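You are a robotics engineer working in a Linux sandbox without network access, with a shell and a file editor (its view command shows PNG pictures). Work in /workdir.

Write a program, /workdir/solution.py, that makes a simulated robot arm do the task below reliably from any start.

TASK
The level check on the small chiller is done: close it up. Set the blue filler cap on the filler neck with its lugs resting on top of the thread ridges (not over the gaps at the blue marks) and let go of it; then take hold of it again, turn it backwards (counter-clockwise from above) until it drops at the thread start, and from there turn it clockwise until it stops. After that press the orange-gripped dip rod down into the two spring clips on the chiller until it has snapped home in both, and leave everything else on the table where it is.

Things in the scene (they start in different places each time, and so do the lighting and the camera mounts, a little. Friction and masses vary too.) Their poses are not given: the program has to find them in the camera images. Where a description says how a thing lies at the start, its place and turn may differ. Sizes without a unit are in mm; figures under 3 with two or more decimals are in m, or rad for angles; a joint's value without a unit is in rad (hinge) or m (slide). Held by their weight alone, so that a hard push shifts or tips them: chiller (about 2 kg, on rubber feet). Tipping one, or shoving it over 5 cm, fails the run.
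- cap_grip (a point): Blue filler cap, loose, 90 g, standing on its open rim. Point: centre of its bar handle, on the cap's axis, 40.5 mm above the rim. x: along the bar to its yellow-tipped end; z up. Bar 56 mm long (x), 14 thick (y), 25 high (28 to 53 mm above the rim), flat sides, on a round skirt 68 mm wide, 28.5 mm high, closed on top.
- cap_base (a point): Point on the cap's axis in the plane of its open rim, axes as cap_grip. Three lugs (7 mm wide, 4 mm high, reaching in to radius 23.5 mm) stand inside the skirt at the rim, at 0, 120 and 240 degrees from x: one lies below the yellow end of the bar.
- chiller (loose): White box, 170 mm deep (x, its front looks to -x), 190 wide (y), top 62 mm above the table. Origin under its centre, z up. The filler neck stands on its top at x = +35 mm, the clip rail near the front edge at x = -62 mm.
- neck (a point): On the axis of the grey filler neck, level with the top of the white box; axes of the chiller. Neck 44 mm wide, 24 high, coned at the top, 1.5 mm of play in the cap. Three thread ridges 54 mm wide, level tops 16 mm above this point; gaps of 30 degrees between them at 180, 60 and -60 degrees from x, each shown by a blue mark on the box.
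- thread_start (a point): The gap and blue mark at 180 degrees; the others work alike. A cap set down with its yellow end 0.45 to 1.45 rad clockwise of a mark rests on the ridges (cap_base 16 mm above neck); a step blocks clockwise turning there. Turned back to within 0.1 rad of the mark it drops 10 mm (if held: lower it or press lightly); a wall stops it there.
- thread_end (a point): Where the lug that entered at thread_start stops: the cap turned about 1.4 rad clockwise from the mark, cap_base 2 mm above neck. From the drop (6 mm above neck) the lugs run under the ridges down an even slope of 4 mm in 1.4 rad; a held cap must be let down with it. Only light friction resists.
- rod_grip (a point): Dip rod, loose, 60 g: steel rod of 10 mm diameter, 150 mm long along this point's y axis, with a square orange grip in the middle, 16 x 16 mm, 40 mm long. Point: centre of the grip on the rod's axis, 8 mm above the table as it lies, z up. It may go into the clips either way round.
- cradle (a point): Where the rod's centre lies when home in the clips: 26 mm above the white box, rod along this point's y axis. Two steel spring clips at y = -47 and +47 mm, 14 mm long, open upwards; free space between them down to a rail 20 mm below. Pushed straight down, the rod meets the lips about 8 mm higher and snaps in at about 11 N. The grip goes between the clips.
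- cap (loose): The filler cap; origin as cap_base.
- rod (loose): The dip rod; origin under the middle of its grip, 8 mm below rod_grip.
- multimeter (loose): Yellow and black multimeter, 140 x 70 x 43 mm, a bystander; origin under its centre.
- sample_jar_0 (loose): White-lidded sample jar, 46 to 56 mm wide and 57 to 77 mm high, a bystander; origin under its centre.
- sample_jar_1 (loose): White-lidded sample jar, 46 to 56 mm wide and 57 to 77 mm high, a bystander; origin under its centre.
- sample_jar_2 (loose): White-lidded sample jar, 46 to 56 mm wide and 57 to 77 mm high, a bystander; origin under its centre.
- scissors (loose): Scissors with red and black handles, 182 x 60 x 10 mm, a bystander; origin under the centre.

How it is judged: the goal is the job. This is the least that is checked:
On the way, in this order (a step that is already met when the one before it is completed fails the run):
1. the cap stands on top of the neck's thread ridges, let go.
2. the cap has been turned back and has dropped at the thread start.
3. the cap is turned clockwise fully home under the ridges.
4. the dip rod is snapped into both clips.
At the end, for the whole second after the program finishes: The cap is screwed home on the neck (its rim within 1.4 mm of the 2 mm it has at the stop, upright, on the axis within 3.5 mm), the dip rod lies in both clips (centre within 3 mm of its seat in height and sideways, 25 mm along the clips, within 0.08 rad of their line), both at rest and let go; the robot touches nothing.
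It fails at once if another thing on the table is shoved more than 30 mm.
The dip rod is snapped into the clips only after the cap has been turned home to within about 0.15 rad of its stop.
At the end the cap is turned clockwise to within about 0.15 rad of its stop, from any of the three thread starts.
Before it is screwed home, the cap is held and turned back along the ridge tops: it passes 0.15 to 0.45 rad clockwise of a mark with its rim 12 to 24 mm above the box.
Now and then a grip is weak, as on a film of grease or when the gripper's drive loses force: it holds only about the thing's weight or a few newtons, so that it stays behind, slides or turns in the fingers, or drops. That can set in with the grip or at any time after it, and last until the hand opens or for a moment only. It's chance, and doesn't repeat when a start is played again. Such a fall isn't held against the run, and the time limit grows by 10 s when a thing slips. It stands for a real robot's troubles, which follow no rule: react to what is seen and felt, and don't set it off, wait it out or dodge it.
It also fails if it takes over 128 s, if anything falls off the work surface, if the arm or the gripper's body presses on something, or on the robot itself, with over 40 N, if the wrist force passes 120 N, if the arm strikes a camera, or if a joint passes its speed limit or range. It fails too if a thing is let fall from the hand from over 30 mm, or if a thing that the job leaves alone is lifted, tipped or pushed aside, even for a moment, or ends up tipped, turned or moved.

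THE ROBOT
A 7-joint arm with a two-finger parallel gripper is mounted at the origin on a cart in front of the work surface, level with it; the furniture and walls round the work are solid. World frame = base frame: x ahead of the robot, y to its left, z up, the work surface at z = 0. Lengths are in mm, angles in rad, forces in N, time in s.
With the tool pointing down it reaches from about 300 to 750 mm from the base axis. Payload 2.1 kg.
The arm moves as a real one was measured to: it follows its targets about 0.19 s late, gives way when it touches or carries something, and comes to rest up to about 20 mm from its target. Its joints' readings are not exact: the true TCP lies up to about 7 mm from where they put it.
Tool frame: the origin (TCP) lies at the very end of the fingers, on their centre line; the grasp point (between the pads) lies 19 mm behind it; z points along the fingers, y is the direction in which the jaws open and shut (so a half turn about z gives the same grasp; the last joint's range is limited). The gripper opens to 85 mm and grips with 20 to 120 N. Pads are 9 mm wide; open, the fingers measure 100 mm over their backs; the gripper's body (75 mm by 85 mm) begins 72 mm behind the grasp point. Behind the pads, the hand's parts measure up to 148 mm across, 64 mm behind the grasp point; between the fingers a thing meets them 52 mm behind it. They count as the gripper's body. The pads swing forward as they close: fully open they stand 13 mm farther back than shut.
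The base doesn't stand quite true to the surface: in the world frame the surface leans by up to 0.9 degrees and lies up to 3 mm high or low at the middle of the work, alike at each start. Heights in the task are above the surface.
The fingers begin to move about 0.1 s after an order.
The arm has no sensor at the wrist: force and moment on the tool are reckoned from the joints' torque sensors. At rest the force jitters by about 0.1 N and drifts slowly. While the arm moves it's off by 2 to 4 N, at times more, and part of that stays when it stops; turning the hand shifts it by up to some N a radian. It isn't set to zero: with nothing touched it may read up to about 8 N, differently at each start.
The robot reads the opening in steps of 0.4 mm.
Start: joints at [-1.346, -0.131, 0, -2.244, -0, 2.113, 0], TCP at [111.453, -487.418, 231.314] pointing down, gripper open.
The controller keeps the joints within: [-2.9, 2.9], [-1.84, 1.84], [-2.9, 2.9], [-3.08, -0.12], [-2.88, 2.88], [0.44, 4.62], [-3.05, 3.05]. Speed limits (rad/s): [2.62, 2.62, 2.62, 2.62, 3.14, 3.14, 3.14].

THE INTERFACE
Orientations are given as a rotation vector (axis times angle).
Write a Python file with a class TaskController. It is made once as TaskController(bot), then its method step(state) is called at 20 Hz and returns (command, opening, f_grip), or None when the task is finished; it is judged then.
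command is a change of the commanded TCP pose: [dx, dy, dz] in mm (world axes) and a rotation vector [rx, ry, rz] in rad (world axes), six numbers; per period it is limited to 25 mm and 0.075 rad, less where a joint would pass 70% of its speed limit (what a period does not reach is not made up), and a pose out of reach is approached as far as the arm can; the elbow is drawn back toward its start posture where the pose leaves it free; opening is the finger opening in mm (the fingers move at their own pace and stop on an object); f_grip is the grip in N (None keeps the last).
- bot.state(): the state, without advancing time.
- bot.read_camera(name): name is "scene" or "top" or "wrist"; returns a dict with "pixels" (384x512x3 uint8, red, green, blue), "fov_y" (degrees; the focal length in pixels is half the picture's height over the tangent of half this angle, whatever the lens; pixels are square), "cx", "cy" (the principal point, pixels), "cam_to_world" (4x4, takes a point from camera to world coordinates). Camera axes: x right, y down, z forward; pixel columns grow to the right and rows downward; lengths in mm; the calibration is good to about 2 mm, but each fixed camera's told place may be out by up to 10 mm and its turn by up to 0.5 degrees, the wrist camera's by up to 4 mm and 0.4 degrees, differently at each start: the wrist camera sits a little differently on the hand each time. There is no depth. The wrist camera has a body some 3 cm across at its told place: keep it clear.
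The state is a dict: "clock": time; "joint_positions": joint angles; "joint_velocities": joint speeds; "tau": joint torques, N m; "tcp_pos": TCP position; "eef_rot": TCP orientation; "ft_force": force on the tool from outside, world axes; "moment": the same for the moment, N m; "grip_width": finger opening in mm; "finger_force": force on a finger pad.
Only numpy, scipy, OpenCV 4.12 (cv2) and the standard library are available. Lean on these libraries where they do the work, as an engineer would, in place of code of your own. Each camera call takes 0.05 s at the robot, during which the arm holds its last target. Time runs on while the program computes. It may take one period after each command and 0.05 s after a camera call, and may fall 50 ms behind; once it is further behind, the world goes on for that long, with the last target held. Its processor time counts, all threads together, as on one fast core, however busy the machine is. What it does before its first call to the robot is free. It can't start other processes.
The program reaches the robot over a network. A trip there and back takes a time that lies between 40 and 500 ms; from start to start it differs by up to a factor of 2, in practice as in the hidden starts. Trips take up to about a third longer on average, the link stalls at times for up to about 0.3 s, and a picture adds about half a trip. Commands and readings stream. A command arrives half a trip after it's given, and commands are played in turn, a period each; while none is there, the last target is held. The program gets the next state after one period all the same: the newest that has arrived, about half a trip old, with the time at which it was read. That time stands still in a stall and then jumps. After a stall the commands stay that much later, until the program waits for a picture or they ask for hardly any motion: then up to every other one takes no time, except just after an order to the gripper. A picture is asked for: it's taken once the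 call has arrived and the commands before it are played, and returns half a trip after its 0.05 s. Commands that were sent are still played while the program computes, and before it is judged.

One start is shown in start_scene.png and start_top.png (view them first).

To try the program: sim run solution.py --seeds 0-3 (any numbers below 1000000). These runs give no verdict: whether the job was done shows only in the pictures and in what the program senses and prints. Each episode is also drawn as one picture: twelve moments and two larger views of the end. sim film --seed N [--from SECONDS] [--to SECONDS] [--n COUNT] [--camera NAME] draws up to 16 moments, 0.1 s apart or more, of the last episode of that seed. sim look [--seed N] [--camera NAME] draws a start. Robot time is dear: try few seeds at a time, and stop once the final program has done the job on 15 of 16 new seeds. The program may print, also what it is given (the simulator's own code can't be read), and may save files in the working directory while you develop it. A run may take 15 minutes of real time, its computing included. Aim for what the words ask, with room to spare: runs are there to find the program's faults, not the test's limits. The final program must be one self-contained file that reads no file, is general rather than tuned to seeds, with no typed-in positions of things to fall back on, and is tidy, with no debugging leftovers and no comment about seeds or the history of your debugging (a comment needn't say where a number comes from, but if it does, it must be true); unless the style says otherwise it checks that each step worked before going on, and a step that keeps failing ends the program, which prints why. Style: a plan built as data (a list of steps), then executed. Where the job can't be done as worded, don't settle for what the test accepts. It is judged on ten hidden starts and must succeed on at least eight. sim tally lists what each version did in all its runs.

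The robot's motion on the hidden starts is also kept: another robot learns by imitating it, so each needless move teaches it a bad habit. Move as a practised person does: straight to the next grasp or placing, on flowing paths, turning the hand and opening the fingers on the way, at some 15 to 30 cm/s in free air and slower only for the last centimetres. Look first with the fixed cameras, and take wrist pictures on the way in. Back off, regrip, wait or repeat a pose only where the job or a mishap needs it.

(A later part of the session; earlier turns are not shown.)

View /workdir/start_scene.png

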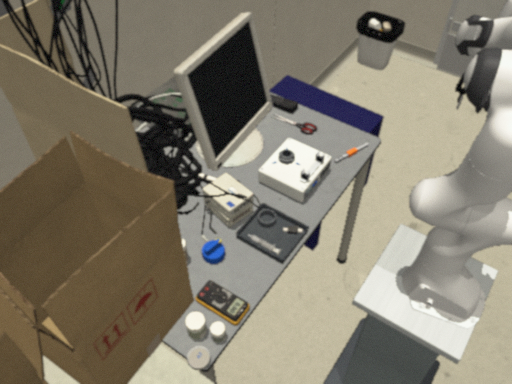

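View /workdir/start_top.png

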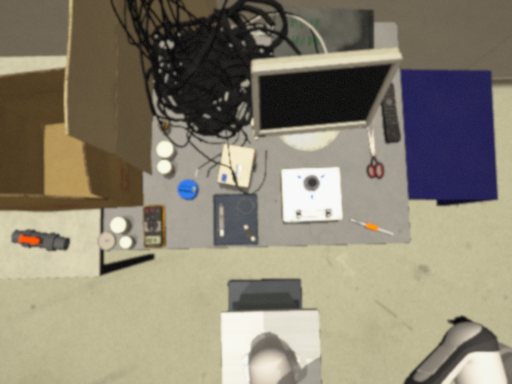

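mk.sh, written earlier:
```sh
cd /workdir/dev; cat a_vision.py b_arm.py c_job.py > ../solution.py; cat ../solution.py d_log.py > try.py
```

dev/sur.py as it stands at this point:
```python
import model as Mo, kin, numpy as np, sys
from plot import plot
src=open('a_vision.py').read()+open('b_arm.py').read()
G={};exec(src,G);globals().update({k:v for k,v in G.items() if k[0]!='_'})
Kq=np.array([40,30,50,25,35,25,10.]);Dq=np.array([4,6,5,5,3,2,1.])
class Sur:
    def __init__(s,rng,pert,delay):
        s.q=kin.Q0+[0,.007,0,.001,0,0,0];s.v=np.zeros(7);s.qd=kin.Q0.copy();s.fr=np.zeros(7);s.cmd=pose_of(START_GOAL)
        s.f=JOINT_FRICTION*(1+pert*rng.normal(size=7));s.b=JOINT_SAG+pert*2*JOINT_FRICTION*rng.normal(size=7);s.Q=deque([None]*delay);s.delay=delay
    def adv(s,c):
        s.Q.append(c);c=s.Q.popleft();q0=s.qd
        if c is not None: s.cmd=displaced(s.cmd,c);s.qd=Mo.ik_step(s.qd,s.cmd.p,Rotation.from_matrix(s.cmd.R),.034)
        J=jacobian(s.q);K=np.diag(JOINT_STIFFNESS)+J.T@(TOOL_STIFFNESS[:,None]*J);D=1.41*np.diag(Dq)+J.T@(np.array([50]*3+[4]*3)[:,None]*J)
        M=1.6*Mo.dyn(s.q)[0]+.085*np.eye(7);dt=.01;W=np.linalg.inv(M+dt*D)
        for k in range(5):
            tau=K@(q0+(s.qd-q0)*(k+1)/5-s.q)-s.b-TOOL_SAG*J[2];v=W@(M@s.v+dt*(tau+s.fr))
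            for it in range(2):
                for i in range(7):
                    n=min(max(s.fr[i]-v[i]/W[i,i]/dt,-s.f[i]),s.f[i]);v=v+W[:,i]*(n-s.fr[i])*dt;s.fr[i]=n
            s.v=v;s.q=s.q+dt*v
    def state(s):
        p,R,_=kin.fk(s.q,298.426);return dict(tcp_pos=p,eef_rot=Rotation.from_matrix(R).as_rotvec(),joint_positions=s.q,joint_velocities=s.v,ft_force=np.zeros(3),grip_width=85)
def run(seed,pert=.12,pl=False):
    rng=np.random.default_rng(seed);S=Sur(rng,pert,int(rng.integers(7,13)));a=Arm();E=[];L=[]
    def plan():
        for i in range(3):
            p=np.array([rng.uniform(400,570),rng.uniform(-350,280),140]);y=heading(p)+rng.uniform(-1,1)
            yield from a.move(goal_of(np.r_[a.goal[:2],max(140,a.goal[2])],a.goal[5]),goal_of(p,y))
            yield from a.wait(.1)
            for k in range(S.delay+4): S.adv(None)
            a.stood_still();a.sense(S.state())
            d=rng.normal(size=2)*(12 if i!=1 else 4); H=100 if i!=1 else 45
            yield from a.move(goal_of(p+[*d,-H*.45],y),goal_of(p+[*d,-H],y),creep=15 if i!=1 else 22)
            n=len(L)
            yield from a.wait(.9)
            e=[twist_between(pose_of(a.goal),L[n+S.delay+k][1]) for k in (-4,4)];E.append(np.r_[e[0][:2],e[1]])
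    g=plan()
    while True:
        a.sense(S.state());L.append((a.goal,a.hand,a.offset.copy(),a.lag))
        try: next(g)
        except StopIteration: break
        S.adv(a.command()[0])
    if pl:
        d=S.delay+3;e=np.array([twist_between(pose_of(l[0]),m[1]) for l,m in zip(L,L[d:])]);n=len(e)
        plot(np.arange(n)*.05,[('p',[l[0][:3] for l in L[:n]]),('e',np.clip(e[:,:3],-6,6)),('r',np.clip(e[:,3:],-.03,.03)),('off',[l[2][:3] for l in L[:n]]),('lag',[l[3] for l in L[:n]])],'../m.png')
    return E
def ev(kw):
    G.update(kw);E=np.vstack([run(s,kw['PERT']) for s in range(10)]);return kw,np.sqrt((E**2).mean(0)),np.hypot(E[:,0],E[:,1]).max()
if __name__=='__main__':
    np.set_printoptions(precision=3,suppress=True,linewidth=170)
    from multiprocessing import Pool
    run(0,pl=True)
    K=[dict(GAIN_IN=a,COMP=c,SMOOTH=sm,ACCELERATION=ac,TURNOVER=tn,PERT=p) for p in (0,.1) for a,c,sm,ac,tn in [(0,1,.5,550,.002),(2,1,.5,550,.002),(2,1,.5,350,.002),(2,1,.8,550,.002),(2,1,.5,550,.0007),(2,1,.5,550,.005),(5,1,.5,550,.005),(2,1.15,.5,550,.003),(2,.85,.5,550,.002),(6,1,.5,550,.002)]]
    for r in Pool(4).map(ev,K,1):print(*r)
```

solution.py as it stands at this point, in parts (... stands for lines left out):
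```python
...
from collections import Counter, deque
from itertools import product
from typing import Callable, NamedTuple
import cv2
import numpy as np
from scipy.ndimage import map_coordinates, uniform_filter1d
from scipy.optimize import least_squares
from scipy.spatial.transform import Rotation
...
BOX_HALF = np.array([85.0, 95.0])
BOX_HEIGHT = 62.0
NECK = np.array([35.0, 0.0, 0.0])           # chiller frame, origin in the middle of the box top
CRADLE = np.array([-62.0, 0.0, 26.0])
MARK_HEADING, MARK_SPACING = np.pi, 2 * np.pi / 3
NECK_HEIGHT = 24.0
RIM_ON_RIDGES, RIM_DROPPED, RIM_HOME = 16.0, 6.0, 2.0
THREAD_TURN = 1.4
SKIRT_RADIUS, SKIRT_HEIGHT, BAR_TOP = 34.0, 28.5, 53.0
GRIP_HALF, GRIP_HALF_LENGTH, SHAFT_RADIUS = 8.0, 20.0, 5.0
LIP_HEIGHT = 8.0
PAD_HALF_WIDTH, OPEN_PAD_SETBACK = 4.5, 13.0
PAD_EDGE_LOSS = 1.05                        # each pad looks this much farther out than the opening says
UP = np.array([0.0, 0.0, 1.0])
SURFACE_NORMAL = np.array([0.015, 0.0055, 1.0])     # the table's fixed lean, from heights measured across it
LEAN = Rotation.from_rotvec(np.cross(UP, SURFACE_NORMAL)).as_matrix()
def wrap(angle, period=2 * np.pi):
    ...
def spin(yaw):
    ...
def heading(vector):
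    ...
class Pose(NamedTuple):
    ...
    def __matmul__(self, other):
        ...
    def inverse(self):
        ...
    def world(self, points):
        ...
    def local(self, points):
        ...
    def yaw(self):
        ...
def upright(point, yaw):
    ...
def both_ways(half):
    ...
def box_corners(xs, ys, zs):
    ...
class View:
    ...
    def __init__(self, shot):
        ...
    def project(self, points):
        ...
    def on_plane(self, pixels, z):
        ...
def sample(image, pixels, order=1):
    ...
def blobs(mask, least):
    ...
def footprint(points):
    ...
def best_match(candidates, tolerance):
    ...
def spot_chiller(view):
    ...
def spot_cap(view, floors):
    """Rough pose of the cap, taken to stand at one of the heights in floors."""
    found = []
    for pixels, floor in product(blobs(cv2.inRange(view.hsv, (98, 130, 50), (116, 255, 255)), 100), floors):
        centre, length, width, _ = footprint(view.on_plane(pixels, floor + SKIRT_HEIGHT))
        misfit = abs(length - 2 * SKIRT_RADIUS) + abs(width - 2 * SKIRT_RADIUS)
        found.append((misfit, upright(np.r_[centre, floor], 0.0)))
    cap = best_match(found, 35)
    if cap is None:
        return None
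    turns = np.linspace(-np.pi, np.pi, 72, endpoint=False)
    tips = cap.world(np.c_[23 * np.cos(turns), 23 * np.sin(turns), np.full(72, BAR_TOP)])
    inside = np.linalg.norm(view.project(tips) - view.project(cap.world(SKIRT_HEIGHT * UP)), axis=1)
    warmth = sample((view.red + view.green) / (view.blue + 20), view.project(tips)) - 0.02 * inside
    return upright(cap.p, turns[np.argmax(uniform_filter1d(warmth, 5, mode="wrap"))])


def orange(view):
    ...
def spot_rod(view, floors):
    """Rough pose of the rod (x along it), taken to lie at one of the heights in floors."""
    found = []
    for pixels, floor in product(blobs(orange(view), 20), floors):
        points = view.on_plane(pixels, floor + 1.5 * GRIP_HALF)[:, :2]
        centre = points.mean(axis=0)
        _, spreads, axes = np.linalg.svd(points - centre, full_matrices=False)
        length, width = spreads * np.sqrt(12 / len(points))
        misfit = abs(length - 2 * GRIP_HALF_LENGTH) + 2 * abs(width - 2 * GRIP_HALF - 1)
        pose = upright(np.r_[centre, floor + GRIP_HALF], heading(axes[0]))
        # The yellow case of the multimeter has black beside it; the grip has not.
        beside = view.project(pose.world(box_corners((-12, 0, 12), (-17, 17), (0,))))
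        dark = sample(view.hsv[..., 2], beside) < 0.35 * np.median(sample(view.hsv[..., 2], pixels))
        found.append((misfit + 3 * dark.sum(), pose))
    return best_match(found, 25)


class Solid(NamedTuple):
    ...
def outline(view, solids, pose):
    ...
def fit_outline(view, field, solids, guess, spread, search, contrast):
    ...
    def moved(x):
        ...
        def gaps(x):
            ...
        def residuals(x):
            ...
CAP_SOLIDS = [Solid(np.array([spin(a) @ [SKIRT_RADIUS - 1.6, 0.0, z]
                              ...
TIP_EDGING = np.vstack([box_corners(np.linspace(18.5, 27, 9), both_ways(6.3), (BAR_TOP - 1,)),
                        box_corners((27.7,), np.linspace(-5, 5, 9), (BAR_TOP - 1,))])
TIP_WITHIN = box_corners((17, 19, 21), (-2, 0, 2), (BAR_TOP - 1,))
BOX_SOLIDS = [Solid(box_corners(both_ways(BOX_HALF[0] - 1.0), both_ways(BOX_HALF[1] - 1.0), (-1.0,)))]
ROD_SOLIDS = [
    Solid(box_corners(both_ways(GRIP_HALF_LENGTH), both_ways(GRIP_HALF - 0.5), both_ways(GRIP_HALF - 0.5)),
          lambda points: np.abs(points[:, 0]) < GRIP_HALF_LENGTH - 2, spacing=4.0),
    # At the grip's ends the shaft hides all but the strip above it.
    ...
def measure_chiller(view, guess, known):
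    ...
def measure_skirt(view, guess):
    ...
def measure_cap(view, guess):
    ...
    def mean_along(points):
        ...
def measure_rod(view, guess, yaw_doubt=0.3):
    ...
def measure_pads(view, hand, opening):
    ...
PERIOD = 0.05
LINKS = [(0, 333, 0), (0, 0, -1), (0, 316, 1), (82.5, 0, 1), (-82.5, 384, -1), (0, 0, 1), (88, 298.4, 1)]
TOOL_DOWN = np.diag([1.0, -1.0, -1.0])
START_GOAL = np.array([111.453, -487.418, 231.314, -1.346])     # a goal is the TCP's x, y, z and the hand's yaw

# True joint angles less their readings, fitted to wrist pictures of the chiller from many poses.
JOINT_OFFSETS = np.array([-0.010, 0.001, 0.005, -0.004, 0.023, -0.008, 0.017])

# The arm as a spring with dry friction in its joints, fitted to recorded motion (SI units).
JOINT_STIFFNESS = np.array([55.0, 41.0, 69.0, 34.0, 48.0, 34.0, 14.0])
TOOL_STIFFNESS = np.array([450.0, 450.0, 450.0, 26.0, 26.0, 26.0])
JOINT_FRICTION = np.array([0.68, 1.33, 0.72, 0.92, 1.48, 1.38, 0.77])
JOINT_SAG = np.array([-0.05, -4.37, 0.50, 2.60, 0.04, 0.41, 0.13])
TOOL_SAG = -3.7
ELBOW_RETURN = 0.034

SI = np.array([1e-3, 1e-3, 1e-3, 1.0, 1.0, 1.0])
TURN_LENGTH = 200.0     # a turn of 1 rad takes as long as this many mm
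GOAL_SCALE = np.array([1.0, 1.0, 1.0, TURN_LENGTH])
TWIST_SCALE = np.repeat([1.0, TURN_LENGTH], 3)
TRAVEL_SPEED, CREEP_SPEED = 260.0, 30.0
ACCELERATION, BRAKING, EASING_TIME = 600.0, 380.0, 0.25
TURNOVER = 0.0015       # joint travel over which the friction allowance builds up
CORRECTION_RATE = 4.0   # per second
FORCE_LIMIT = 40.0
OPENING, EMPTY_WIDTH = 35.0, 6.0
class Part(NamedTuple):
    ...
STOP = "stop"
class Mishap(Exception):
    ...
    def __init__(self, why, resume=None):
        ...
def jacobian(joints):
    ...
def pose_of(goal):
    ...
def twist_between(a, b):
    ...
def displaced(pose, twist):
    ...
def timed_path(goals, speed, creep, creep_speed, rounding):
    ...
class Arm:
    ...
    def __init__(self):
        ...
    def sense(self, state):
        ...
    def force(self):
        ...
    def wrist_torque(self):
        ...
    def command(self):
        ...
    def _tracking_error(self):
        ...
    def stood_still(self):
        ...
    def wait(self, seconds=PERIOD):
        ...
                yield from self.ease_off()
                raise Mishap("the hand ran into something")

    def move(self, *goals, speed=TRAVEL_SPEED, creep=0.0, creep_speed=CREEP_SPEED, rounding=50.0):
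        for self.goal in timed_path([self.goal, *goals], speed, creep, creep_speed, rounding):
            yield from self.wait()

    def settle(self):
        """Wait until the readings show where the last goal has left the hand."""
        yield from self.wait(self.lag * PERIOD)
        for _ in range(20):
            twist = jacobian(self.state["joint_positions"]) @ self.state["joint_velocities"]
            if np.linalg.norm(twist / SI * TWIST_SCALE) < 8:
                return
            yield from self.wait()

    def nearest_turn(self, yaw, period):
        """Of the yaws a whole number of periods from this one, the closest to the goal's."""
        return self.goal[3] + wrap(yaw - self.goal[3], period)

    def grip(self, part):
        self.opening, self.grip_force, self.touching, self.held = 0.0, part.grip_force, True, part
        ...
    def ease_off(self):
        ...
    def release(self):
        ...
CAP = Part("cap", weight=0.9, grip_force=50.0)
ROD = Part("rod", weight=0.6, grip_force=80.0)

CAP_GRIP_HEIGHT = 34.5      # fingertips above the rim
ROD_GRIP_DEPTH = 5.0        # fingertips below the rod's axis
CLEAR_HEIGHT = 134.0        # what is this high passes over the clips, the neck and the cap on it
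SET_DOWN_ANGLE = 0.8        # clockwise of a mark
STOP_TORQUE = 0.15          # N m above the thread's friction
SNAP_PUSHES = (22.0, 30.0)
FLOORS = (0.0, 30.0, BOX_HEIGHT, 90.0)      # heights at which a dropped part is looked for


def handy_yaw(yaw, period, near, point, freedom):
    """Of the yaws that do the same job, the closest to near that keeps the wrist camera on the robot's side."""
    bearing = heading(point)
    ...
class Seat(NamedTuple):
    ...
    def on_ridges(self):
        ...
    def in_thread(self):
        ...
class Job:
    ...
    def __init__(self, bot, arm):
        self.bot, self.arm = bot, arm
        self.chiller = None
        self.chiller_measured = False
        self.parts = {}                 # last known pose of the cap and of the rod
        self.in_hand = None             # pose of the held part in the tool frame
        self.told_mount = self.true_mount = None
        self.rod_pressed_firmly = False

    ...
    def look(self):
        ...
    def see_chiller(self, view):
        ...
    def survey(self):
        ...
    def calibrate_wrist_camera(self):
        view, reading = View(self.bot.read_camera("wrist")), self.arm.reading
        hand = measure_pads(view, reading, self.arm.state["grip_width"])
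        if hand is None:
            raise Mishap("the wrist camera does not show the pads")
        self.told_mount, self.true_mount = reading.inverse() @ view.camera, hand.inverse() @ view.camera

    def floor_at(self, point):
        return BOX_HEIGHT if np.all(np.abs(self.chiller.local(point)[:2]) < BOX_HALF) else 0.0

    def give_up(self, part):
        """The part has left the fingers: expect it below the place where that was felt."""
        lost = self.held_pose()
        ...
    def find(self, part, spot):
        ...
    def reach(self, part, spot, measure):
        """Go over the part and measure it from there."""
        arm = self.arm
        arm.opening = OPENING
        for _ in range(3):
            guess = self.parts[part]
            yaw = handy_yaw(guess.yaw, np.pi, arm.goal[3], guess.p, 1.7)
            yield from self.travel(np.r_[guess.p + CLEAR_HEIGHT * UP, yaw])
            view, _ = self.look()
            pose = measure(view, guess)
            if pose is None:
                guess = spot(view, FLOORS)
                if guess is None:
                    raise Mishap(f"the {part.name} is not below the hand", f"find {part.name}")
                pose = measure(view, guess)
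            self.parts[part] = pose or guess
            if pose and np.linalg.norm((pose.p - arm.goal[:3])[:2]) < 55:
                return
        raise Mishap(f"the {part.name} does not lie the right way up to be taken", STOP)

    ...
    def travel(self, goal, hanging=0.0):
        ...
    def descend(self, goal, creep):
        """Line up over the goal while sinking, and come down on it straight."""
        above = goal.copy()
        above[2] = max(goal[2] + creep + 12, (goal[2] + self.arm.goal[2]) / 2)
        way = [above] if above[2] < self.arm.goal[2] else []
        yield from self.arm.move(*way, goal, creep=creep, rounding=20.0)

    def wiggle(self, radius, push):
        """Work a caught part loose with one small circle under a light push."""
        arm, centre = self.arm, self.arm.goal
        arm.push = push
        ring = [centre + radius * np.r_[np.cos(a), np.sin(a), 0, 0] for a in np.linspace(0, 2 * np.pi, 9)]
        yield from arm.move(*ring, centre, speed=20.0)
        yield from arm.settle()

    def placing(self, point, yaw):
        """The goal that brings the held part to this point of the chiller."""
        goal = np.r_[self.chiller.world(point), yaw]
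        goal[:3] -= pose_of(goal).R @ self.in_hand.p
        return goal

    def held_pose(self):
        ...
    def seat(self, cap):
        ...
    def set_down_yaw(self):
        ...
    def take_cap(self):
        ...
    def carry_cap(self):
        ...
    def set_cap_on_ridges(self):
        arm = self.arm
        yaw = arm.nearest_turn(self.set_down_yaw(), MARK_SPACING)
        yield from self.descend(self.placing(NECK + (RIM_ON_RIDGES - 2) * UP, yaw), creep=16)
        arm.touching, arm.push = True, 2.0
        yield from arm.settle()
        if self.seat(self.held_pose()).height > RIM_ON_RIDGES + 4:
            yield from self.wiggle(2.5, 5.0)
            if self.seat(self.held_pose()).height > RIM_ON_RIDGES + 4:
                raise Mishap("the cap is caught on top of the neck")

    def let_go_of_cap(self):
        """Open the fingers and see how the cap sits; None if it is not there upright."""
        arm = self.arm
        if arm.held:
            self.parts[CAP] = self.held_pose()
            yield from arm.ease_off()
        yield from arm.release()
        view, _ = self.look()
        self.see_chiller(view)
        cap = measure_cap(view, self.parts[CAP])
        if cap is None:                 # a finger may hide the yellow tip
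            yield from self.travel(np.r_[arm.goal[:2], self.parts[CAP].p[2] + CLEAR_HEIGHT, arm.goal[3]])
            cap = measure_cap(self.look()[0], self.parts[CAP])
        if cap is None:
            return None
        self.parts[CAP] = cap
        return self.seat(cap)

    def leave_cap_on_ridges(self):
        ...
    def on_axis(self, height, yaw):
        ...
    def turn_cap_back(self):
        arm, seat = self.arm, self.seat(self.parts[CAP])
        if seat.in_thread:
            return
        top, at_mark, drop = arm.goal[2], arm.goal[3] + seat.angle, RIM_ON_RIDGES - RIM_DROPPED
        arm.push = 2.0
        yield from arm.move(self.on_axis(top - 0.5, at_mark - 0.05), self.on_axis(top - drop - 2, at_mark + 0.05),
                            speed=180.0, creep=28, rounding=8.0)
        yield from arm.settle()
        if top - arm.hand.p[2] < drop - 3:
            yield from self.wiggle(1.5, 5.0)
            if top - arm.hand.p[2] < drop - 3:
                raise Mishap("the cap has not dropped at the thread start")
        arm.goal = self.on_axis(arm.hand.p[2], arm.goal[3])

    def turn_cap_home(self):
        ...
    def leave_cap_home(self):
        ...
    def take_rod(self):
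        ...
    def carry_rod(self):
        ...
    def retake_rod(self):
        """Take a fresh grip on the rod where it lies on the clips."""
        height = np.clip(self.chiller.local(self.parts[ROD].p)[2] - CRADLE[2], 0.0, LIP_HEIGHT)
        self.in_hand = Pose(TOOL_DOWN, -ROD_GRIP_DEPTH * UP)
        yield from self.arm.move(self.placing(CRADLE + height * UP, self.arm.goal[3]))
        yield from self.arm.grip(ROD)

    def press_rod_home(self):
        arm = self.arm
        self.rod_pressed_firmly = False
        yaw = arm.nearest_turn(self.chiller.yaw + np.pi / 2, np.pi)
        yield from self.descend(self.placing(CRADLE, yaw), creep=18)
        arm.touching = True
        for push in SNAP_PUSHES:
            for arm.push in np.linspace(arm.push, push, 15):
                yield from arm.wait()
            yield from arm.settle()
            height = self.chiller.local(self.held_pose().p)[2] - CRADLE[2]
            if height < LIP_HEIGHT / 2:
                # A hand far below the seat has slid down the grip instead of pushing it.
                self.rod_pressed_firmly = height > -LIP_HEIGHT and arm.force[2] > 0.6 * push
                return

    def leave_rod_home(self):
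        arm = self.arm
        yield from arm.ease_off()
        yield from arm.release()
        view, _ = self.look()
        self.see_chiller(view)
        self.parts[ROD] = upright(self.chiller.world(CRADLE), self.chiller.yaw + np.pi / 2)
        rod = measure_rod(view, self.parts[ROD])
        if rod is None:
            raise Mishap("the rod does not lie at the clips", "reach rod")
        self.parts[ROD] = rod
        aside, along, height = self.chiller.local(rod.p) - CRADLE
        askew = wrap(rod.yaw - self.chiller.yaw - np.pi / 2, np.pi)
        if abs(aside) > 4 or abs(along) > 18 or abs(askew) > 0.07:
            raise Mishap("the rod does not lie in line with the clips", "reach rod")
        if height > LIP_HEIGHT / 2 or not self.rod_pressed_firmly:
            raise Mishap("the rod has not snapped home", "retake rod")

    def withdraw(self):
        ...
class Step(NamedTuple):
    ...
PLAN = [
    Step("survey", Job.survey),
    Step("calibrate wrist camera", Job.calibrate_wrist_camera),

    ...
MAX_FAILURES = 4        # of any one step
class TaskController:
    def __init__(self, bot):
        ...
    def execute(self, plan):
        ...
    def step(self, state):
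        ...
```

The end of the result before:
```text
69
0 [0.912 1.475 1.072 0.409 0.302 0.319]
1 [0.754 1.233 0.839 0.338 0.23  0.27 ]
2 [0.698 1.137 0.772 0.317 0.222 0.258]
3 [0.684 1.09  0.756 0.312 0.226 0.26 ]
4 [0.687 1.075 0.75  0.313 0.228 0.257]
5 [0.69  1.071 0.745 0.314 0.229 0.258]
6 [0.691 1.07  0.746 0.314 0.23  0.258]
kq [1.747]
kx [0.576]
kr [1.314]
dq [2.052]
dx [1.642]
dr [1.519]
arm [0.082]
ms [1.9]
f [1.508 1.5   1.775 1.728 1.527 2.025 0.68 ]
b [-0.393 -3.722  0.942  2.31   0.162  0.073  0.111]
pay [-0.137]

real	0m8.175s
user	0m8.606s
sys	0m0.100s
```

```bash
cd /workdir/dev; python3 - <<'E'
def sub(s,a,b):
    assert a in s,a
    return s.replace(a,b)
s=open('b_arm.py').read()
s=sub(s,"450.0, 450.0, 450.0, 26.0, 26.0, 26.0","455.0, 455.0, 455.0, 15.5, 15.5, 15.5")
s=sub(s,"0.68, 1.33, 0.72, 0.92, 1.48, 1.38, 0.77","1.19, 1.18, 1.40, 1.36, 1.20, 1.59, 0.54")
s=sub(s,"-0.05, -4.37, 0.50, 2.60, 0.04, 0.41, 0.13","-0.31, -2.93, 0.74, 1.82, 0.13, 0.06, 0.09")
s=sub(s,"TOOL_SAG = -3.7","TOOL_SAG = -1.1")
i=s.index("    def settle(");j=s.index("    def nearest_turn")
s=s[:i]+'''    def settle(self, expected):
        """Wait for the readings to show the hand at rest with expected() true; returns whether they did.

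        The link may stall, so a little longer than the usual lag is allowed.
        """
        yield from self.wait(self.lag * PERIOD)
        for _ in range(16):
            twist = jacobian(self.state["joint_positions"]) @ self.state["joint_velocities"]
            if np.linalg.norm(twist / SI * TWIST_SCALE) < 8 and expected():
                return True
            yield from self.wait()
        return expected()

'''+s[j:]
open('b_arm.py','w').write(s)

s=open('c_job.py').read()
i=s.index("    def wiggle(");j=s.index("    def placing")
s=s[:i]+'''    def let_sink(self, is_down, radius, why):
        """Wait for the held cap to sink; if it is caught, work it loose with one small circle under a light push."""
        arm, centre = self.arm, self.arm.goal
        if (yield from arm.settle(is_down)):
            return
        arm.push = 5.0
        ring = [centre + radius * np.r_[np.cos(a), np.sin(a), 0, 0] for a in np.linspace(0, 2 * np.pi, 9)]
        yield from arm.move(*ring, centre, speed=20.0)
        if not (yield from arm.settle(is_down)):
            raise Mishap(why)

'''+s[j:]
i=s.index("        yield from arm.settle()\n        if self.seat(self.held_pose())");j=s.index("    def let_go_of_cap")
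s=s[:i]+'''        yield from self.let_sink(lambda: self.seat(self.held_pose()).height < RIM_ON_RIDGES + 3.5, 2.5,
                                 "the cap is caught on top of the neck")

'''+s[j:]
i=s.index("        yield from arm.settle()\n        if top - arm");j=s.index("        arm.goal = self.on_axis(arm.hand.p[2]")
s=s[:i]+'''        yield from self.let_sink(lambda: top - arm.hand.p[2] > drop - 3.5, 1.5,
                                 "the cap has not dropped at the thread start")
'''+s[j:]
s=sub(s,'''            yield from arm.settle()
            if arm.wrist_torque - running > STOP_TORQUE:
''','''            if (yield from arm.settle(lambda: arm.wrist_torque - running > STOP_TORQUE)):
''')
i=s.index("    def press_rod_home");j=s.index("    def leave_rod_home")
s=s[:i]+'''    def press_rod_home(self):
        arm = self.arm

        def height():
            return self.chiller.local(self.held_pose().p)[2] - CRADLE[2]

        self.rod_pressed_firmly = False
        yaw = arm.nearest_turn(self.chiller.yaw + np.pi / 2, np.pi)
        yield from self.descend(self.placing(CRADLE - 2 * UP, yaw), creep=20)
        arm.touching = True
        for push in SNAP_PUSHES:
            for arm.push in np.linspace(arm.push, push, 14):
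                yield from arm.wait()
            if (yield from arm.settle(lambda: height() < LIP_HEIGHT / 2 and arm.force[2] > FIRM_PUSH)):
                # A hand far below the seat has slid down the grip instead of pushing it.
                self.rod_pressed_firmly = height() > -LIP_HEIGHT
                return
            if height() < -LIP_HEIGHT:
                return

'''+s[j:]
s=sub(s,"SNAP_PUSHES = (22.0, 30.0)","SNAP_PUSHES = (20.0, 28.0)\nFIRM_PUSH = 13.0            # more than the clips bear before they snap")
# one-time correction of the survey
s=sub(s,"        self.chiller_measured = False\n","        self.survey_corrected = self.chiller_measured = False\n")
s=sub(s,'''            self.parts[part] = pose or guess
''','''            if pose and not self.survey_corrected:
                self.correct_survey(pose.p - guess.p)
            self.parts[part] = pose or guess
''')
s=sub(s,'''    def floor_at(''','''    def correct_survey(self, shift):
        """The top camera misplaces everything alike: the first close look shows by how much."""
        shift = Pose(np.eye(3), np.r_[shift[:2], 0.0])
        self.chiller, self.parts[ROD] = shift @ self.chiller, shift @ self.parts[ROD]
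        self.survey_corrected = True

    def floor_at(''')
open('c_job.py','w').write(s)
s=open('a_vision.py').read()
s=sub(s,"cap = best_match(found, 35)","cap = best_match(found, 45)");s=sub(s,"best_match(found, 25)","best_match(found, 20)")
open('a_vision.py','w').write(s)
E
sh mk.sh; cat ../solution.py; awk 'length>120' ../solution.py; python3 -m pyflakes ../solution.py
```

```text
"""Close up the chiller: screw on the filler cap, then clip in the dip rod.

The job is the list PLAN at the end of the file. Lengths are in mm, angles in rad, forces in N.
"""
from collections import Counter, deque
from itertools import product
from typing import Callable, NamedTuple

import cv2
import numpy as np
from scipy.ndimage import map_coordinates, uniform_filter1d
from scipy.optimize import least_squares
from scipy.spatial.transform import Rotation

cv2.setNumThreads(1)

# ---------------------------------------------------------------- the parts

BOX_HALF = np.array([85.0, 95.0])
BOX_HEIGHT = 62.0
NECK = np.array([35.0, 0.0, 0.0])           # chiller frame, origin in the middle of the box top
CRADLE = np.array([-62.0, 0.0, 26.0])
MARK_HEADING, MARK_SPACING = np.pi, 2 * np.pi / 3
NECK_HEIGHT = 24.0
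RIM_ON_RIDGES, RIM_DROPPED, RIM_HOME = 16.0, 6.0, 2.0
THREAD_TURN = 1.4
SKIRT_RADIUS, SKIRT_HEIGHT, BAR_TOP = 34.0, 28.5, 53.0
GRIP_HALF, GRIP_HALF_LENGTH, SHAFT_RADIUS = 8.0, 20.0, 5.0
LIP_HEIGHT = 8.0
PAD_HALF_WIDTH, OPEN_PAD_SETBACK = 4.5, 13.0
PAD_EDGE_LOSS = 1.05                        # each pad looks this much farther out than the opening says

UP = np.array([0.0, 0.0, 1.0])
SURFACE_NORMAL = np.array([0.015, 0.0055, 1.0])     # the table's fixed lean, from heights measured across it
LEAN = Rotation.from_rotvec(np.cross(UP, SURFACE_NORMAL)).as_matrix()


# ---------------------------------------------------------------- geometry

def wrap(angle, period=2 * np.pi):
    return (angle + period / 2) % period - period / 2


def spin(yaw):
    return Rotation.from_euler("z", yaw).as_matrix()


def heading(vector):
    return np.arctan2(vector[1], vector[0])


class Pose(NamedTuple):
    R: np.ndarray
    p: np.ndarray

    def __matmul__(self, other):
        return Pose(self.R @ other.R, self.world(other.p))

    def inverse(self):
        return Pose(self.R.T, -self.R.T @ self.p)

    def world(self, points):
        return np.asarray(points) @ self.R.T + self.p

    def local(self, points):
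        return (np.asarray(points) - self.p) @ self.R

    @property
    def yaw(self):
        return heading(self.R[:, 0])


def upright(point, yaw):
    """The pose of a thing that stands square to the table."""
    return Pose(LEAN @ spin(yaw), np.asarray(point, float))


def both_ways(half):
    return -half, half


def box_corners(xs, ys, zs):
    return np.array(list(product(xs, ys, zs)), float)


# ---------------------------------------------------------------- vision

class View:
    """A picture with its camera model."""

    def __init__(self, shot):
        self.rgb = shot["pixels"]
        self.focal = self.rgb.shape[0] / 2 / np.tan(np.radians(shot["fov_y"]) / 2)
        self.centre = np.array([shot["cx"], shot["cy"]])
        matrix = np.asarray(shot["cam_to_world"])
        self.camera = Pose(matrix[:3, :3], matrix[:3, 3])
        self.hsv = cv2.cvtColor(self.rgb, cv2.COLOR_RGB2HSV)
        self.red, self.green, self.blue = cv2.split(self.rgb.astype(np.float32))

    def project(self, points):
        q = self.camera.local(points)
        return q[..., :2] / q[..., 2:] * self.focal + self.centre

    def on_plane(self, pixels, z):
        """Where the rays through these pixels meet the level plane at height z."""
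        slopes = (np.asarray(pixels, float) - self.centre) / self.focal
        rays = np.c_[slopes, np.ones(len(slopes))] @ self.camera.R.T
        return self.camera.p + rays * (z - self.camera.p[2]) / rays[:, 2:]


def sample(image, pixels, order=1):
    return map_coordinates(image, [pixels[..., 1], pixels[..., 0]], order=order, mode="nearest")


def blobs(mask, least):
    count, labels, stats, _ = cv2.connectedComponentsWithStats(mask)
    return [np.argwhere(labels == i)[:, ::-1] for i in range(1, count) if stats[i, cv2.CC_STAT_AREA] >= least]


def footprint(points):
    """Centre, length, width and heading of the smallest rectangle round the points."""
    centre, (a, b), degrees = cv2.minAreaRect(points[:, :2].astype(np.float32))
    return np.array(centre), max(a, b), min(a, b), np.radians(degrees) + (np.pi / 2 if b > a else 0.0)


def best_match(candidates, tolerance):
    """The pose of the least misfit among the (misfit, pose) pairs that the arm can reach."""
    near = [c for c in candidates if c[0] < tolerance and c[1].p[0] > 250 and np.hypot(*c[1].p[:2]) < 760]
    return min(near, key=lambda c: c[0])[1] if near else None


def spot_chiller(view):
    """Rough pose of the white box top; the neck, its darkest patch, tells back from front."""
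    whiteness = view.rgb.min(axis=2)
    found = []
    for level in range(90, 250, 10):
        mask = cv2.morphologyEx((whiteness > level).astype(np.uint8), cv2.MORPH_OPEN, np.ones((3, 3)))
        for contour in cv2.findContours(mask, cv2.RETR_LIST, cv2.CHAIN_APPROX_SIMPLE)[0]:
            if cv2.contourArea(contour) < 1000:
                continue
            hull = view.on_plane(cv2.convexHull(contour)[:, 0], BOX_HEIGHT)
            centre, length, width, along = footprint(hull)
            filled = cv2.contourArea(hull[:, :2].astype(np.float32)) / (length * width)
            misfit = abs(length - 2 * BOX_HALF[1]) + abs(width - 2 * BOX_HALF[0]) + 100 * (1 - filled)
            poses = [upright(np.r_[centre, BOX_HEIGHT], along + side) for side in (np.pi / 2, -np.pi / 2)]
            necks = view.project([pose.world(NECK + NECK_HEIGHT / 2 * UP) for pose in poses])
            found.append((misfit, poses[np.argmin(sample(whiteness, necks))]))
    return best_match(found, 40)


def spot_cap(view, floors):
    """Rough pose of the cap, taken to stand at one of the heights in floors."""
    found = []
    for pixels, floor in product(blobs(cv2.inRange(view.hsv, (98, 130, 50), (116, 255, 255)), 100), floors):
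        centre, length, width, _ = footprint(view.on_plane(pixels, floor + SKIRT_HEIGHT))
        misfit = abs(length - 2 * SKIRT_RADIUS) + abs(width - 2 * SKIRT_RADIUS)
        found.append((misfit, upright(np.r_[centre, floor], 0.0)))
    cap = best_match(found, 45)
    if cap is None:
        return None
    turns = np.linspace(-np.pi, np.pi, 72, endpoint=False)
    tips = cap.world(np.c_[23 * np.cos(turns), 23 * np.sin(turns), np.full(72, BAR_TOP)])
    inside = np.linalg.norm(view.project(tips) - view.project(cap.world(SKIRT_HEIGHT * UP)), axis=1)
    warmth = sample((view.red + view.green) / (view.blue + 20), view.project(tips)) - 0.02 * inside
    return upright(cap.p, turns[np.argmax(uniform_filter1d(warmth, 5, mode="wrap"))])


def orange(view):
    return cv2.inRange(view.hsv, (7, 120, 60), (28, 255, 255))


def spot_rod(view, floors):
    """Rough pose of the rod (x along it), taken to lie at one of the heights in floors."""
    found = []
    for pixels, floor in product(blobs(orange(view), 20), floors):
        points = view.on_plane(pixels, floor + 1.5 * GRIP_HALF)[:, :2]
        centre = points.mean(axis=0)
        _, spreads, axes = np.linalg.svd(points - centre, full_matrices=False)
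        length, width = spreads * np.sqrt(12 / len(points))
        misfit = abs(length - 2 * GRIP_HALF_LENGTH) + 2 * abs(width - 2 * GRIP_HALF - 1)
        pose = upright(np.r_[centre, floor + GRIP_HALF], heading(axes[0]))
        # The yellow case of the multimeter has black beside it; the grip has not.
        beside = view.project(pose.world(box_corners((-12, 0, 12), (-17, 17), (0,))))
        dark = sample(view.hsv[..., 2], beside) < 0.35 * np.median(sample(view.hsv[..., 2], pixels))
        found.append((misfit + 3 * dark.sum(), pose))
    return best_match(found, 20)


class Solid(NamedTuple):
    """A convex shape, and the part of its outline that can be trusted to show."""
    corners: np.ndarray
    shows: Callable = lambda points: np.ones(len(points), bool)
    spacing: float = 2.0        # pixels between outline points


def outline(view, solids, pose):
    """Points on the solids' outlines as the camera sees them, with their outward normals in the picture."""
    all_points, all_normals = [], []
    for solid in solids:
        pixels = view.project(pose.world(solid.corners))
        ring = cv2.convexHull(pixels.astype(np.float32), returnPoints=False)[:, 0]
        for a, b in zip(ring, np.roll(ring, -1)):
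            side = pixels[b] - pixels[a]
            length = np.linalg.norm(side)
            count = int(np.clip(length / solid.spacing, 1, 50))
            points = solid.corners[a] + np.outer((np.arange(count) + 0.5) / count, solid.corners[b] - solid.corners[a])
            points = points[solid.shows(points)]
            all_points.append(points)
            all_normals.append(np.tile([side[1], -side[0]] / length, (len(points), 1)))
    return np.vstack(all_points), np.vstack(all_normals)


def fit_outline(view, field, solids, guess, spread, search, contrast):
    """Refine a pose until the solids' outline lies where field falls off outwards.

    spread holds the doubt in the guess along and about its own axes; search is in pixels.
    Returns the pose and the share of the outline that was found in the picture.
    """
    def moved(x):
        return guess @ Pose(Rotation.from_rotvec(x[3:]).as_matrix(), x[:3])

    points, normals = outline(view, solids, guess)
    steps = np.arange(-search, search + 1, 2.0)
    shifts = np.array(list(product(steps, steps)))
    places = view.project(guess.world(points)) + shifts[:, None]
    soft = cv2.GaussianBlur(field, (0, 0), 1.5)
    fall = sample(soft, places - 3 * normals, 0) - sample(soft, places + 3 * normals, 0)
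    shift = shifts[np.argmax(np.clip(fall, 0, 3 * contrast).sum(axis=1))]

    x, spread = np.zeros(6), np.asarray(spread, float)
    for reach in (7.0, 4.0, 2.5, 2.0):
        points, normals = outline(view, solids, moved(x))
        pixels = view.project(moved(x).world(points)) + shift
        shift = 0.0
        offsets = np.arange(-reach, reach + 0.01, 0.125)
        places = pixels[:, None] + offsets[:, None] * normals[:, None]
        fall = sample(field, places - normals[:, None]) - sample(field, places + normals[:, None])
        peak = uniform_filter1d(fall, 7, axis=1).argmax(axis=1)
        seen = (fall.max(axis=1) > contrast) & (peak > 0) & (peak < len(offsets) - 1)
        if seen.sum() < 8:
            return guess, 0.0
        edges, scale = places[seen, peak[seen]], reach / 4

        def gaps(x):
            return ((view.project(moved(x).world(points[seen])) - edges) * normals[seen]).sum(axis=1)

        def residuals(x):
            gap = gaps(x) / scale
            return np.r_[np.sign(gap) * np.sqrt(np.log1p(gap ** 2)) / 2, x / spread]

        x = least_squares(residuals, x, x_scale=spread, max_nfev=12, ftol=1e-4).x
    return moved(x), np.sum(np.abs(gaps(x)) < 1.0) / len(points)


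# The shapes as they show in a picture, where ribs and rounded edges leave them a little under their full size.
CAP_SOLIDS = [Solid(np.array([spin(a) @ [SKIRT_RADIUS - 1.6, 0.0, z]
                              for a in np.radians(range(0, 360, 4)) for z in (0.0, SKIRT_HEIGHT)]))]
TIP_EDGING = np.vstack([box_corners(np.linspace(18.5, 27, 9), both_ways(6.3), (BAR_TOP - 1,)),
                        box_corners((27.7,), np.linspace(-5, 5, 9), (BAR_TOP - 1,))])
TIP_WITHIN = box_corners((17, 19, 21), (-2, 0, 2), (BAR_TOP - 1,))
BOX_SOLIDS = [Solid(box_corners(both_ways(BOX_HALF[0] - 1.0), both_ways(BOX_HALF[1] - 1.0), (-1.0,)))]
ROD_SOLIDS = [
    Solid(box_corners(both_ways(GRIP_HALF_LENGTH), both_ways(GRIP_HALF - 0.5), both_ways(GRIP_HALF - 0.5)),
          lambda points: np.abs(points[:, 0]) < GRIP_HALF_LENGTH - 2, spacing=4.0),
    # At the grip's ends the shaft hides all but the strip above it.
    Solid(box_corners(both_ways(GRIP_HALF_LENGTH), both_ways(GRIP_HALF), (SHAFT_RADIUS, GRIP_HALF - 0.5)),
          lambda points: np.abs(points[:, 1]) < 4, spacing=0.7),
]


def measure_chiller(view, guess, known):
    """Pose of the chiller from the edges of its top, near a rough or an already known one; None if it is not there."""
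    doubt, search = ((3, 3, 0.3), 8) if known else ((20, 20, 5), 34)
    chiller, share = fit_outline(view, view.red, BOX_SOLIDS, upright(guess.p, guess.yaw),
                                 spread=(*doubt, 0.002, 0.002, 0.05), search=search, contrast=12)
    return chiller if share > 0.35 else None


def measure_skirt(view, guess):
    """Pose of the upright cap from its skirt, with the yaw of the guess; None if it is not there."""
    cap, share = fit_outline(view, view.blue - view.red, CAP_SOLIDS, upright(guess.p, guess.yaw),
                             spread=(20, 20, 20, 0.01, 0.01, 0.001), search=40, contrast=12)
    return cap if share > 0.4 else None


def measure_cap(view, guess):
    """Pose of the upright cap, its yaw from the yellow edging of the bar's tip; None if either does not show."""
    cap = measure_skirt(view, guess)
    if cap is None:
        return None
    yellowness = np.clip((view.green - view.blue) / (view.green + 15), 0, 0.5)
    turns = np.arange(-np.pi, np.pi, 0.01)
    turned = Rotation.from_euler("z", turns[:, None]).as_matrix().transpose(0, 2, 1)

    def mean_along(points):
        return sample(yellowness, view.project(cap.world(points @ turned))).mean(axis=1)

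    # A cap that leans a little shows its tip nearer to its middle or farther from it.
    match = np.max([mean_along(TIP_EDGING + [out, 0, 0]) for out in (-3.0, -1.5, 0.0, 1.5, 3.0)], axis=0)
    match = uniform_filter1d(match - mean_along(TIP_WITHIN), 5, mode="wrap")
    return upright(cap.p, cap.yaw + turns[match.argmax()]) if match.max() > 0.1 else None


def measure_rod(view, guess, yaw_doubt=0.3):
    """Pose of the rod from its orange grip; None if it is not there."""
    rod, share = fit_outline(view, view.red - view.blue, ROD_SOLIDS, upright(guess.p, guess.yaw),
                             spread=(20, 20, 20, 0.01, 0.02, yaw_doubt), search=40, contrast=20)
    face = rod.world(box_corners(np.linspace(-15, 15, 7), (-3, 0, 3), (GRIP_HALF,)))
    solid = np.mean(sample(orange(view), view.project(face), 0) > 0)
    return rod if share > 0.5 and solid > 0.6 else None


def measure_pads(view, hand, opening):
    """Pose of the wide-open hand as its own camera sees the black faces of the pads; None if it doesn't."""
    tip, half_gap = -OPEN_PAD_SETBACK, opening / 2 + PAD_EDGE_LOSS
    faces = [Solid(box_corners((-PAD_HALF_WIDTH, PAD_HALF_WIDTH), (y,), (tip, tip - 22)),
                   lambda points: points[:, 2] > tip - 21) for y in (-half_gap, half_gap)]
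    seen, share = fit_outline(view, -view.green, faces, hand, (5, 5, 5, 0.004, 0.004, 0.004), 12, 20)
    return seen if share > 0.4 else None


# ---------------------------------------------------------------- the arm

PERIOD = 0.05
LINKS = [(0, 333, 0), (0, 0, -1), (0, 316, 1), (82.5, 0, 1), (-82.5, 384, -1), (0, 0, 1), (88, 298.4, 1)]
TOOL_DOWN = np.diag([1.0, -1.0, -1.0])
START_GOAL = np.array([111.453, -487.418, 231.314, -1.346])     # a goal is the TCP's x, y, z and the hand's yaw

# True joint angles less their readings, fitted to wrist pictures of the chiller from many poses.
< truncated lines 330-653 >
..."top"))
        self.arm.stood_still()
        pose = spot(view, [0.0])
        if pose is None:
            raise Mishap(f"the {part.name} is nowhere to be seen within reach")
        self.parts[part] = spot(view, [self.floor_at(pose.p)]) or pose

    def reach(self, part, spot, measure):
        """Go over the part and measure it from there."""
        arm = self.arm
        arm.opening = OPENING
        for _ in range(3):
            guess = self.parts[part]
            yaw = handy_yaw(guess.yaw, np.pi, arm.goal[3], guess.p, 1.7)
            yield from self.travel(np.r_[guess.p + CLEAR_HEIGHT * UP, yaw])
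            view, _ = self.look()
            pose = measure(view, guess)
            if pose is None:
                guess = spot(view, FLOORS)
                if guess is None:
                    raise Mishap(f"the {part.name} is not below the hand", f"find {part.name}")
                pose = measure(view, guess)
            if pose and not self.survey_corrected:
                self.correct_survey(pose.p - guess.p)
            self.parts[part] = pose or guess
            if pose and np.linalg.norm((pose.p - arm.goal[:3])[:2]) < 55:
                return
        raise Mishap(f"the {part.name} does not lie the right way up to be taken", STOP)

    # ---- moving about

    def travel(self, goal, hanging=0.0):
        """Up until clear, then over to the goal; hanging is how far the load reaches below the fingertips."""
        arm, way = self.arm, []
        arm.touching, arm.push = False, 0.0
        start, clear = arm.goal, max(CLEAR_HEIGHT + hanging, goal[2])
        rising = start[2] < clear - 10 and np.linalg.norm((goal - start)[:2]) > 5
        if rising:
            way.append(np.r_[start[:2], clear, start[3]])
        middle = ((way[-1] if way else start) + goal) / 2
        radius = np.hypot(*middle[:2])
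        if radius < 340:                # swing round the base
            way.append(np.r_[middle[:2] * 420 / radius, middle[2:]])
        yield from arm.move(*way, goal, rounding=55.0 if rising else 300.0)

    def descend(self, goal, creep):
        """Line up over the goal while sinking, and come down on it straight."""
        above = goal.copy()
        above[2] = max(goal[2] + creep + 12, (goal[2] + self.arm.goal[2]) / 2)
        way = [above] if above[2] < self.arm.goal[2] else []
        yield from self.arm.move(*way, goal, creep=creep, rounding=20.0)

    def let_sink(self, is_down, radius, why):
        """Wait for the held cap to sink; if it is caught, work it loose with one small circle under a light push."""
        arm, centre = self.arm, self.arm.goal
        if (yield from arm.settle(is_down)):
            return
        arm.push = 5.0
        ring = [centre + radius * np.r_[np.cos(a), np.sin(a), 0, 0] for a in np.linspace(0, 2 * np.pi, 9)]
        yield from arm.move(*ring, centre, speed=20.0)
        if not (yield from arm.settle(is_down)):
            raise Mishap(why)

    def placing(self, point, yaw):
        """The goal that brings the held part to this point of the chiller."""
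        goal = np.r_[self.chiller.world(point), yaw]
        goal[:3] -= pose_of(goal).R @ self.in_hand.p
        return goal

    def held_pose(self):
        return self.arm.hand @ self.in_hand

    # ---- the cap

    def seat(self, cap):
        rim = self.chiller.local(cap.p) - NECK
        angle = (self.chiller.yaw + MARK_HEADING - cap.yaw + 0.3) % MARK_SPACING - 0.3
        return Seat(np.hypot(*rim[:2]), rim[2], angle)

    def set_down_yaw(self):
        return self.chiller.yaw + MARK_HEADING - SET_DOWN_ANGLE + self.in_hand.yaw

    def take_cap(self):
        cap = self.parts[CAP]
        goal = np.r_[cap.world(CAP_GRIP_HEIGHT * UP), self.arm.nearest_turn(cap.yaw, np.pi)]
        self.in_hand = pose_of(goal).inverse() @ cap
        yield from self.descend(goal, creep=10)
        yield from self.arm.grip(CAP)

    def carry_cap(self):
        yaw = handy_yaw(self.set_down_yaw(), MARK_SPACING, self.arm.goal[3], self.chiller.p, 1.25)
        yield from self.travel(self.placing(NECK + (CLEAR_HEIGHT - BOX_HEIGHT) * UP, yaw), hanging=CAP_GRIP_HEIGHT)
        view, hand = self.look()
        yield from self.arm.wait()
        self.see_chiller(view)
        cap = measure_skirt(view, hand @ self.in_hand)
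        if cap is None:
            raise Mishap("the cap does not hang upright in the fingers")
        self.in_hand = hand.inverse() @ cap

    def set_cap_on_ridges(self):
        arm = self.arm
        yaw = arm.nearest_turn(self.set_down_yaw(), MARK_SPACING)
        yield from self.descend(self.placing(NECK + (RIM_ON_RIDGES - 2) * UP, yaw), creep=16)
        arm.touching, arm.push = True, 2.0
        yield from self.let_sink(lambda: self.seat(self.held_pose()).height < RIM_ON_RIDGES + 3.5, 2.5,
                                 "the cap is caught on top of the neck")

    def let_go_of_cap(self):
        """Open the fingers and see how the cap sits; None if it is not there upright."""
        arm = self.arm
        if arm.held:
            self.parts[CAP] = self.held_pose()
            yield from arm.ease_off()
        yield from arm.release()
        view, _ = self.look()
        self.see_chiller(view)
        cap = measure_cap(view, self.parts[CAP])
        if cap is None:                 # a finger may hide the yellow tip
            yield from self.travel(np.r_[arm.goal[:2], self.parts[CAP].p[2] + CLEAR_HEIGHT, arm.goal[3]])
            cap = measure_cap(self.look()[0], self.parts[CAP])
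        if cap is None:
            return None
        self.parts[CAP] = cap
        return self.seat(cap)

    def leave_cap_on_ridges(self):
        seat = yield from self.let_go_of_cap()
        if seat is None or seat.off_axis > 15:
            raise Mishap("the cap does not stand on the neck", "reach cap")
        if not (seat.on_ridges and 0.45 < seat.angle < 1.45):
            raise Mishap("the cap does not rest on the ridges", "take cap")

    def on_axis(self, height, yaw):
        """The goal that centres the held cap on the neck, with the hand at this height."""
        return np.r_[self.placing(NECK + RIM_DROPPED * UP, yaw)[:2], height, yaw]

    def turn_cap_back(self):
        arm, seat = self.arm, self.seat(self.parts[CAP])
        if seat.in_thread:
            return
        top, at_mark, drop = arm.goal[2], arm.goal[3] + seat.angle, RIM_ON_RIDGES - RIM_DROPPED
        arm.push = 2.0
        yield from arm.move(self.on_axis(top - 0.5, at_mark - 0.05), self.on_axis(top - drop - 2, at_mark + 0.05),
                            speed=180.0, creep=28, rounding=8.0)
        yield from self.let_sink(lambda: top - arm.hand.p[2] > drop - 3.5, 1.5,
                                 "the cap has not dropped at the thread start")
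        arm.goal = self.on_axis(arm.hand.p[2], arm.goal[3])

    def turn_cap_home(self):
        arm = self.arm
        left = max(0.0, THREAD_TURN - self.seat(pose_of(arm.goal) @ self.in_hand).angle)
        low, at_stop = arm.goal[2] - left * (RIM_DROPPED - RIM_HOME) / THREAD_TURN, arm.goal[3] - left
        arm.push = 2.0
        yield from arm.move(self.on_axis(low, at_stop - 0.07), speed=180.0, creep=25, creep_speed=50.0)
        running = arm.wrist_torque          # the readings are late: these are from before the stop
        for past in (0.07, 0.12, 0.17):
            yield from arm.move(self.on_axis(low, at_stop - past), speed=50.0)
            if (yield from arm.settle(lambda: arm.wrist_torque - running > STOP_TORQUE)):
                return
        raise Mishap("the cap has not come to a stop")

    def leave_cap_home(self):
        seat = yield from self.let_go_of_cap()
        if seat is None:
            raise Mishap("the wrist camera does not show the cap on the neck")
        if not (seat.in_thread and seat.angle > THREAD_TURN - 0.08):
            off_neck = seat.off_axis > 15 or seat.height > RIM_ON_RIDGES + 5
            raise Mishap("the cap is not home", "reach cap" if off_neck else "retake cap")

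    # ---- the rod

    def take_rod(self):
        arm, rod = self.arm, self.parts[ROD].p
        # The grip is too small to give its distance well, so unless it clearly lies on something it is
        # slid along the line of sight on to the table; otherwise the fingers go a little deeper to be sure.
        camera = (pose_of(arm.goal) @ self.true_mount).p
        rod_height, camera_height = self.chiller.local([rod, camera])[:, 2] + BOX_HEIGHT - GRIP_HALF
        if rod_height < 14:
            rod = rod + (rod - camera) * rod_height / (camera_height - rod_height)
        else:
            rod = rod - 5 * UP
        goal = np.r_[rod - ROD_GRIP_DEPTH * UP, arm.nearest_turn(self.parts[ROD].yaw, np.pi)]
        self.in_hand = Pose(TOOL_DOWN, -ROD_GRIP_DEPTH * UP)
        yield from self.descend(goal, creep=12)
        yield from arm.grip(ROD)

    def carry_rod(self):
        yaw = handy_yaw(self.chiller.yaw + np.pi / 2, np.pi, self.arm.goal[3], self.chiller.p, 2.2)
        above = np.r_[CRADLE[:2], CLEAR_HEIGHT + GRIP_HALF - BOX_HEIGHT]
        yield from self.travel(self.placing(above, yaw), hanging=GRIP_HALF - ROD_GRIP_DEPTH)
        view, hand = self.look()
        yield from self.arm.wait()
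        self.see_chiller(view)
        rod = measure_rod(view, hand @ self.in_hand, yaw_doubt=0.005)
        # A rod that has tipped in the fingers fits no level outline; the clips will level it again.
        if rod is not None:
            along, _, depth = hand.local(rod.p)
            self.in_hand = Pose(TOOL_DOWN, np.array([along, 0.0, depth]))

    def retake_rod(self):
        """Take a fresh grip on the rod where it lies on the clips."""
        height = np.clip(self.chiller.local(self.parts[ROD].p)[2] - CRADLE[2], 0.0, LIP_HEIGHT)
        self.in_hand = Pose(TOOL_DOWN, -ROD_GRIP_DEPTH * UP)
        yield from self.arm.move(self.placing(CRADLE + height * UP, self.arm.goal[3]))
        yield from self.arm.grip(ROD)

    def press_rod_home(self):
        arm = self.arm

        def height():
            return self.chiller.local(self.held_pose().p)[2] - CRADLE[2]

        self.rod_pressed_firmly = False
        yaw = arm.nearest_turn(self.chiller.yaw + np.pi / 2, np.pi)
        yield from self.descend(self.placing(CRADLE - 2 * UP, yaw), creep=20)
        arm.touching = True
        for push in SNAP_PUSHES:
            for arm.push in np.linspace(arm.push, push, 14):
                yield from arm.wait()
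            if (yield from arm.settle(lambda: height() < LIP_HEIGHT / 2 and arm.force[2] > FIRM_PUSH)):
                # A hand far below the seat has slid down the grip instead of pushing it.
                self.rod_pressed_firmly = height() > -LIP_HEIGHT
                return
            if height() < -LIP_HEIGHT:
                return

    def leave_rod_home(self):
        arm = self.arm
        yield from arm.ease_off()
        yield from arm.release()
        view, _ = self.look()
        self.see_chiller(view)
        self.parts[ROD] = upright(self.chiller.world(CRADLE), self.chiller.yaw + np.pi / 2)
        rod = measure_rod(view, self.parts[ROD])
        if rod is None:
            raise Mishap("the rod does not lie at the clips", "reach rod")
        self.parts[ROD] = rod
        aside, along, height = self.chiller.local(rod.p) - CRADLE
        askew = wrap(rod.yaw - self.chiller.yaw - np.pi / 2, np.pi)
        if abs(aside) > 4 or abs(along) > 18 or abs(askew) > 0.07:
            raise Mishap("the rod does not lie in line with the clips", "reach rod")
        if height > LIP_HEIGHT / 2 or not self.rod_pressed_firmly:
            raise Mishap("the rod has not snapped home", "retake rod")

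    def withdraw(self):
        yield from self.arm.move(self.arm.goal + np.r_[60 * UP, 0.0])


# ---------------------------------------------------------------- the plan

class Step(NamedTuple):
    name: str
    action: Callable            # a method of Job, a generator if it moves the arm; raises Mishap if it did not work
    arguments: tuple = ()
    fall_back: str = ""         # where to go on after a mishap that names no step; by default, try again
    remedy: bool = False        # a remedy is run only when a mishap leads to it


PLAN = [
    Step("survey", Job.survey),
    Step("calibrate wrist camera", Job.calibrate_wrist_camera),

    Step("give up cap", Job.give_up, (CAP,), remedy=True),
    Step("find cap", Job.find, (CAP, spot_cap), remedy=True),
    Step("reach cap", Job.reach, (CAP, spot_cap, measure_cap)),
    Step("take cap", Job.take_cap, fall_back="give up cap"),
    Step("carry cap", Job.carry_cap),
    Step("set cap on ridges", Job.set_cap_on_ridges, fall_back="carry cap"),
    Step("leave cap on ridges", Job.leave_cap_on_ridges),
    Step("retake cap", Job.take_cap, fall_back="leave cap home"),
    Step("turn cap back", Job.turn_cap_back, fall_back="leave cap home"),
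    Step("turn cap home", Job.turn_cap_home, fall_back="leave cap home"),
    Step("leave cap home", Job.leave_cap_home),

    Step("give up rod", Job.give_up, (ROD,), remedy=True),
    Step("find rod", Job.find, (ROD, spot_rod), remedy=True),
    Step("reach rod", Job.reach, (ROD, spot_rod, measure_rod)),
    Step("take rod", Job.take_rod, fall_back="give up rod"),
    Step("carry rod", Job.carry_rod),
    Step("retake rod", Job.retake_rod, remedy=True),
    Step("press rod home", Job.press_rod_home, fall_back="leave rod home"),
    Step("leave rod home", Job.leave_rod_home),
    Step("withdraw", Job.withdraw),
]
MAX_FAILURES = 4        # of any one step


class TaskController:
    def __init__(self, bot):
        self.arm = Arm()
        self.job = Job(bot, self.arm)
        self.run = self.execute(PLAN)

    def execute(self, plan):
        names = [step.name for step in plan]
        failures, index = Counter(), 0
        while index < len(plan):
            step = plan[index]
            try:
                yield from step.action(self.job, *step.arguments) or ()
            except Mishap as mishap:
                failures[step.name] += 1
                print(f"{step.name}: {mishap}")
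                if mishap.resume == STOP or failures[step.name] >= MAX_FAILURES:
                    print(f"Stopped at '{step.name}' after {failures[step.name]} failure(s): {mishap}.")
                    return
                index = names.index(mishap.resume or step.fall_back or step.name)
            else:
                index += 1
                while index < len(plan) and plan[index].remedy:
                    index += 1
        print("Done: the cap is home and the rod is in its clips.")

    def step(self, state):
        self.arm.sense(state)
        try:
            next(self.run)
        except StopIteration:
            return None
        return self.arm.command()
        torque = JOINT_SAG + JOINT_FRICTION * self.drag + J[2] * (TOOL_SAG + (self.held.weight if self.held else 0.0) - self.push)
```

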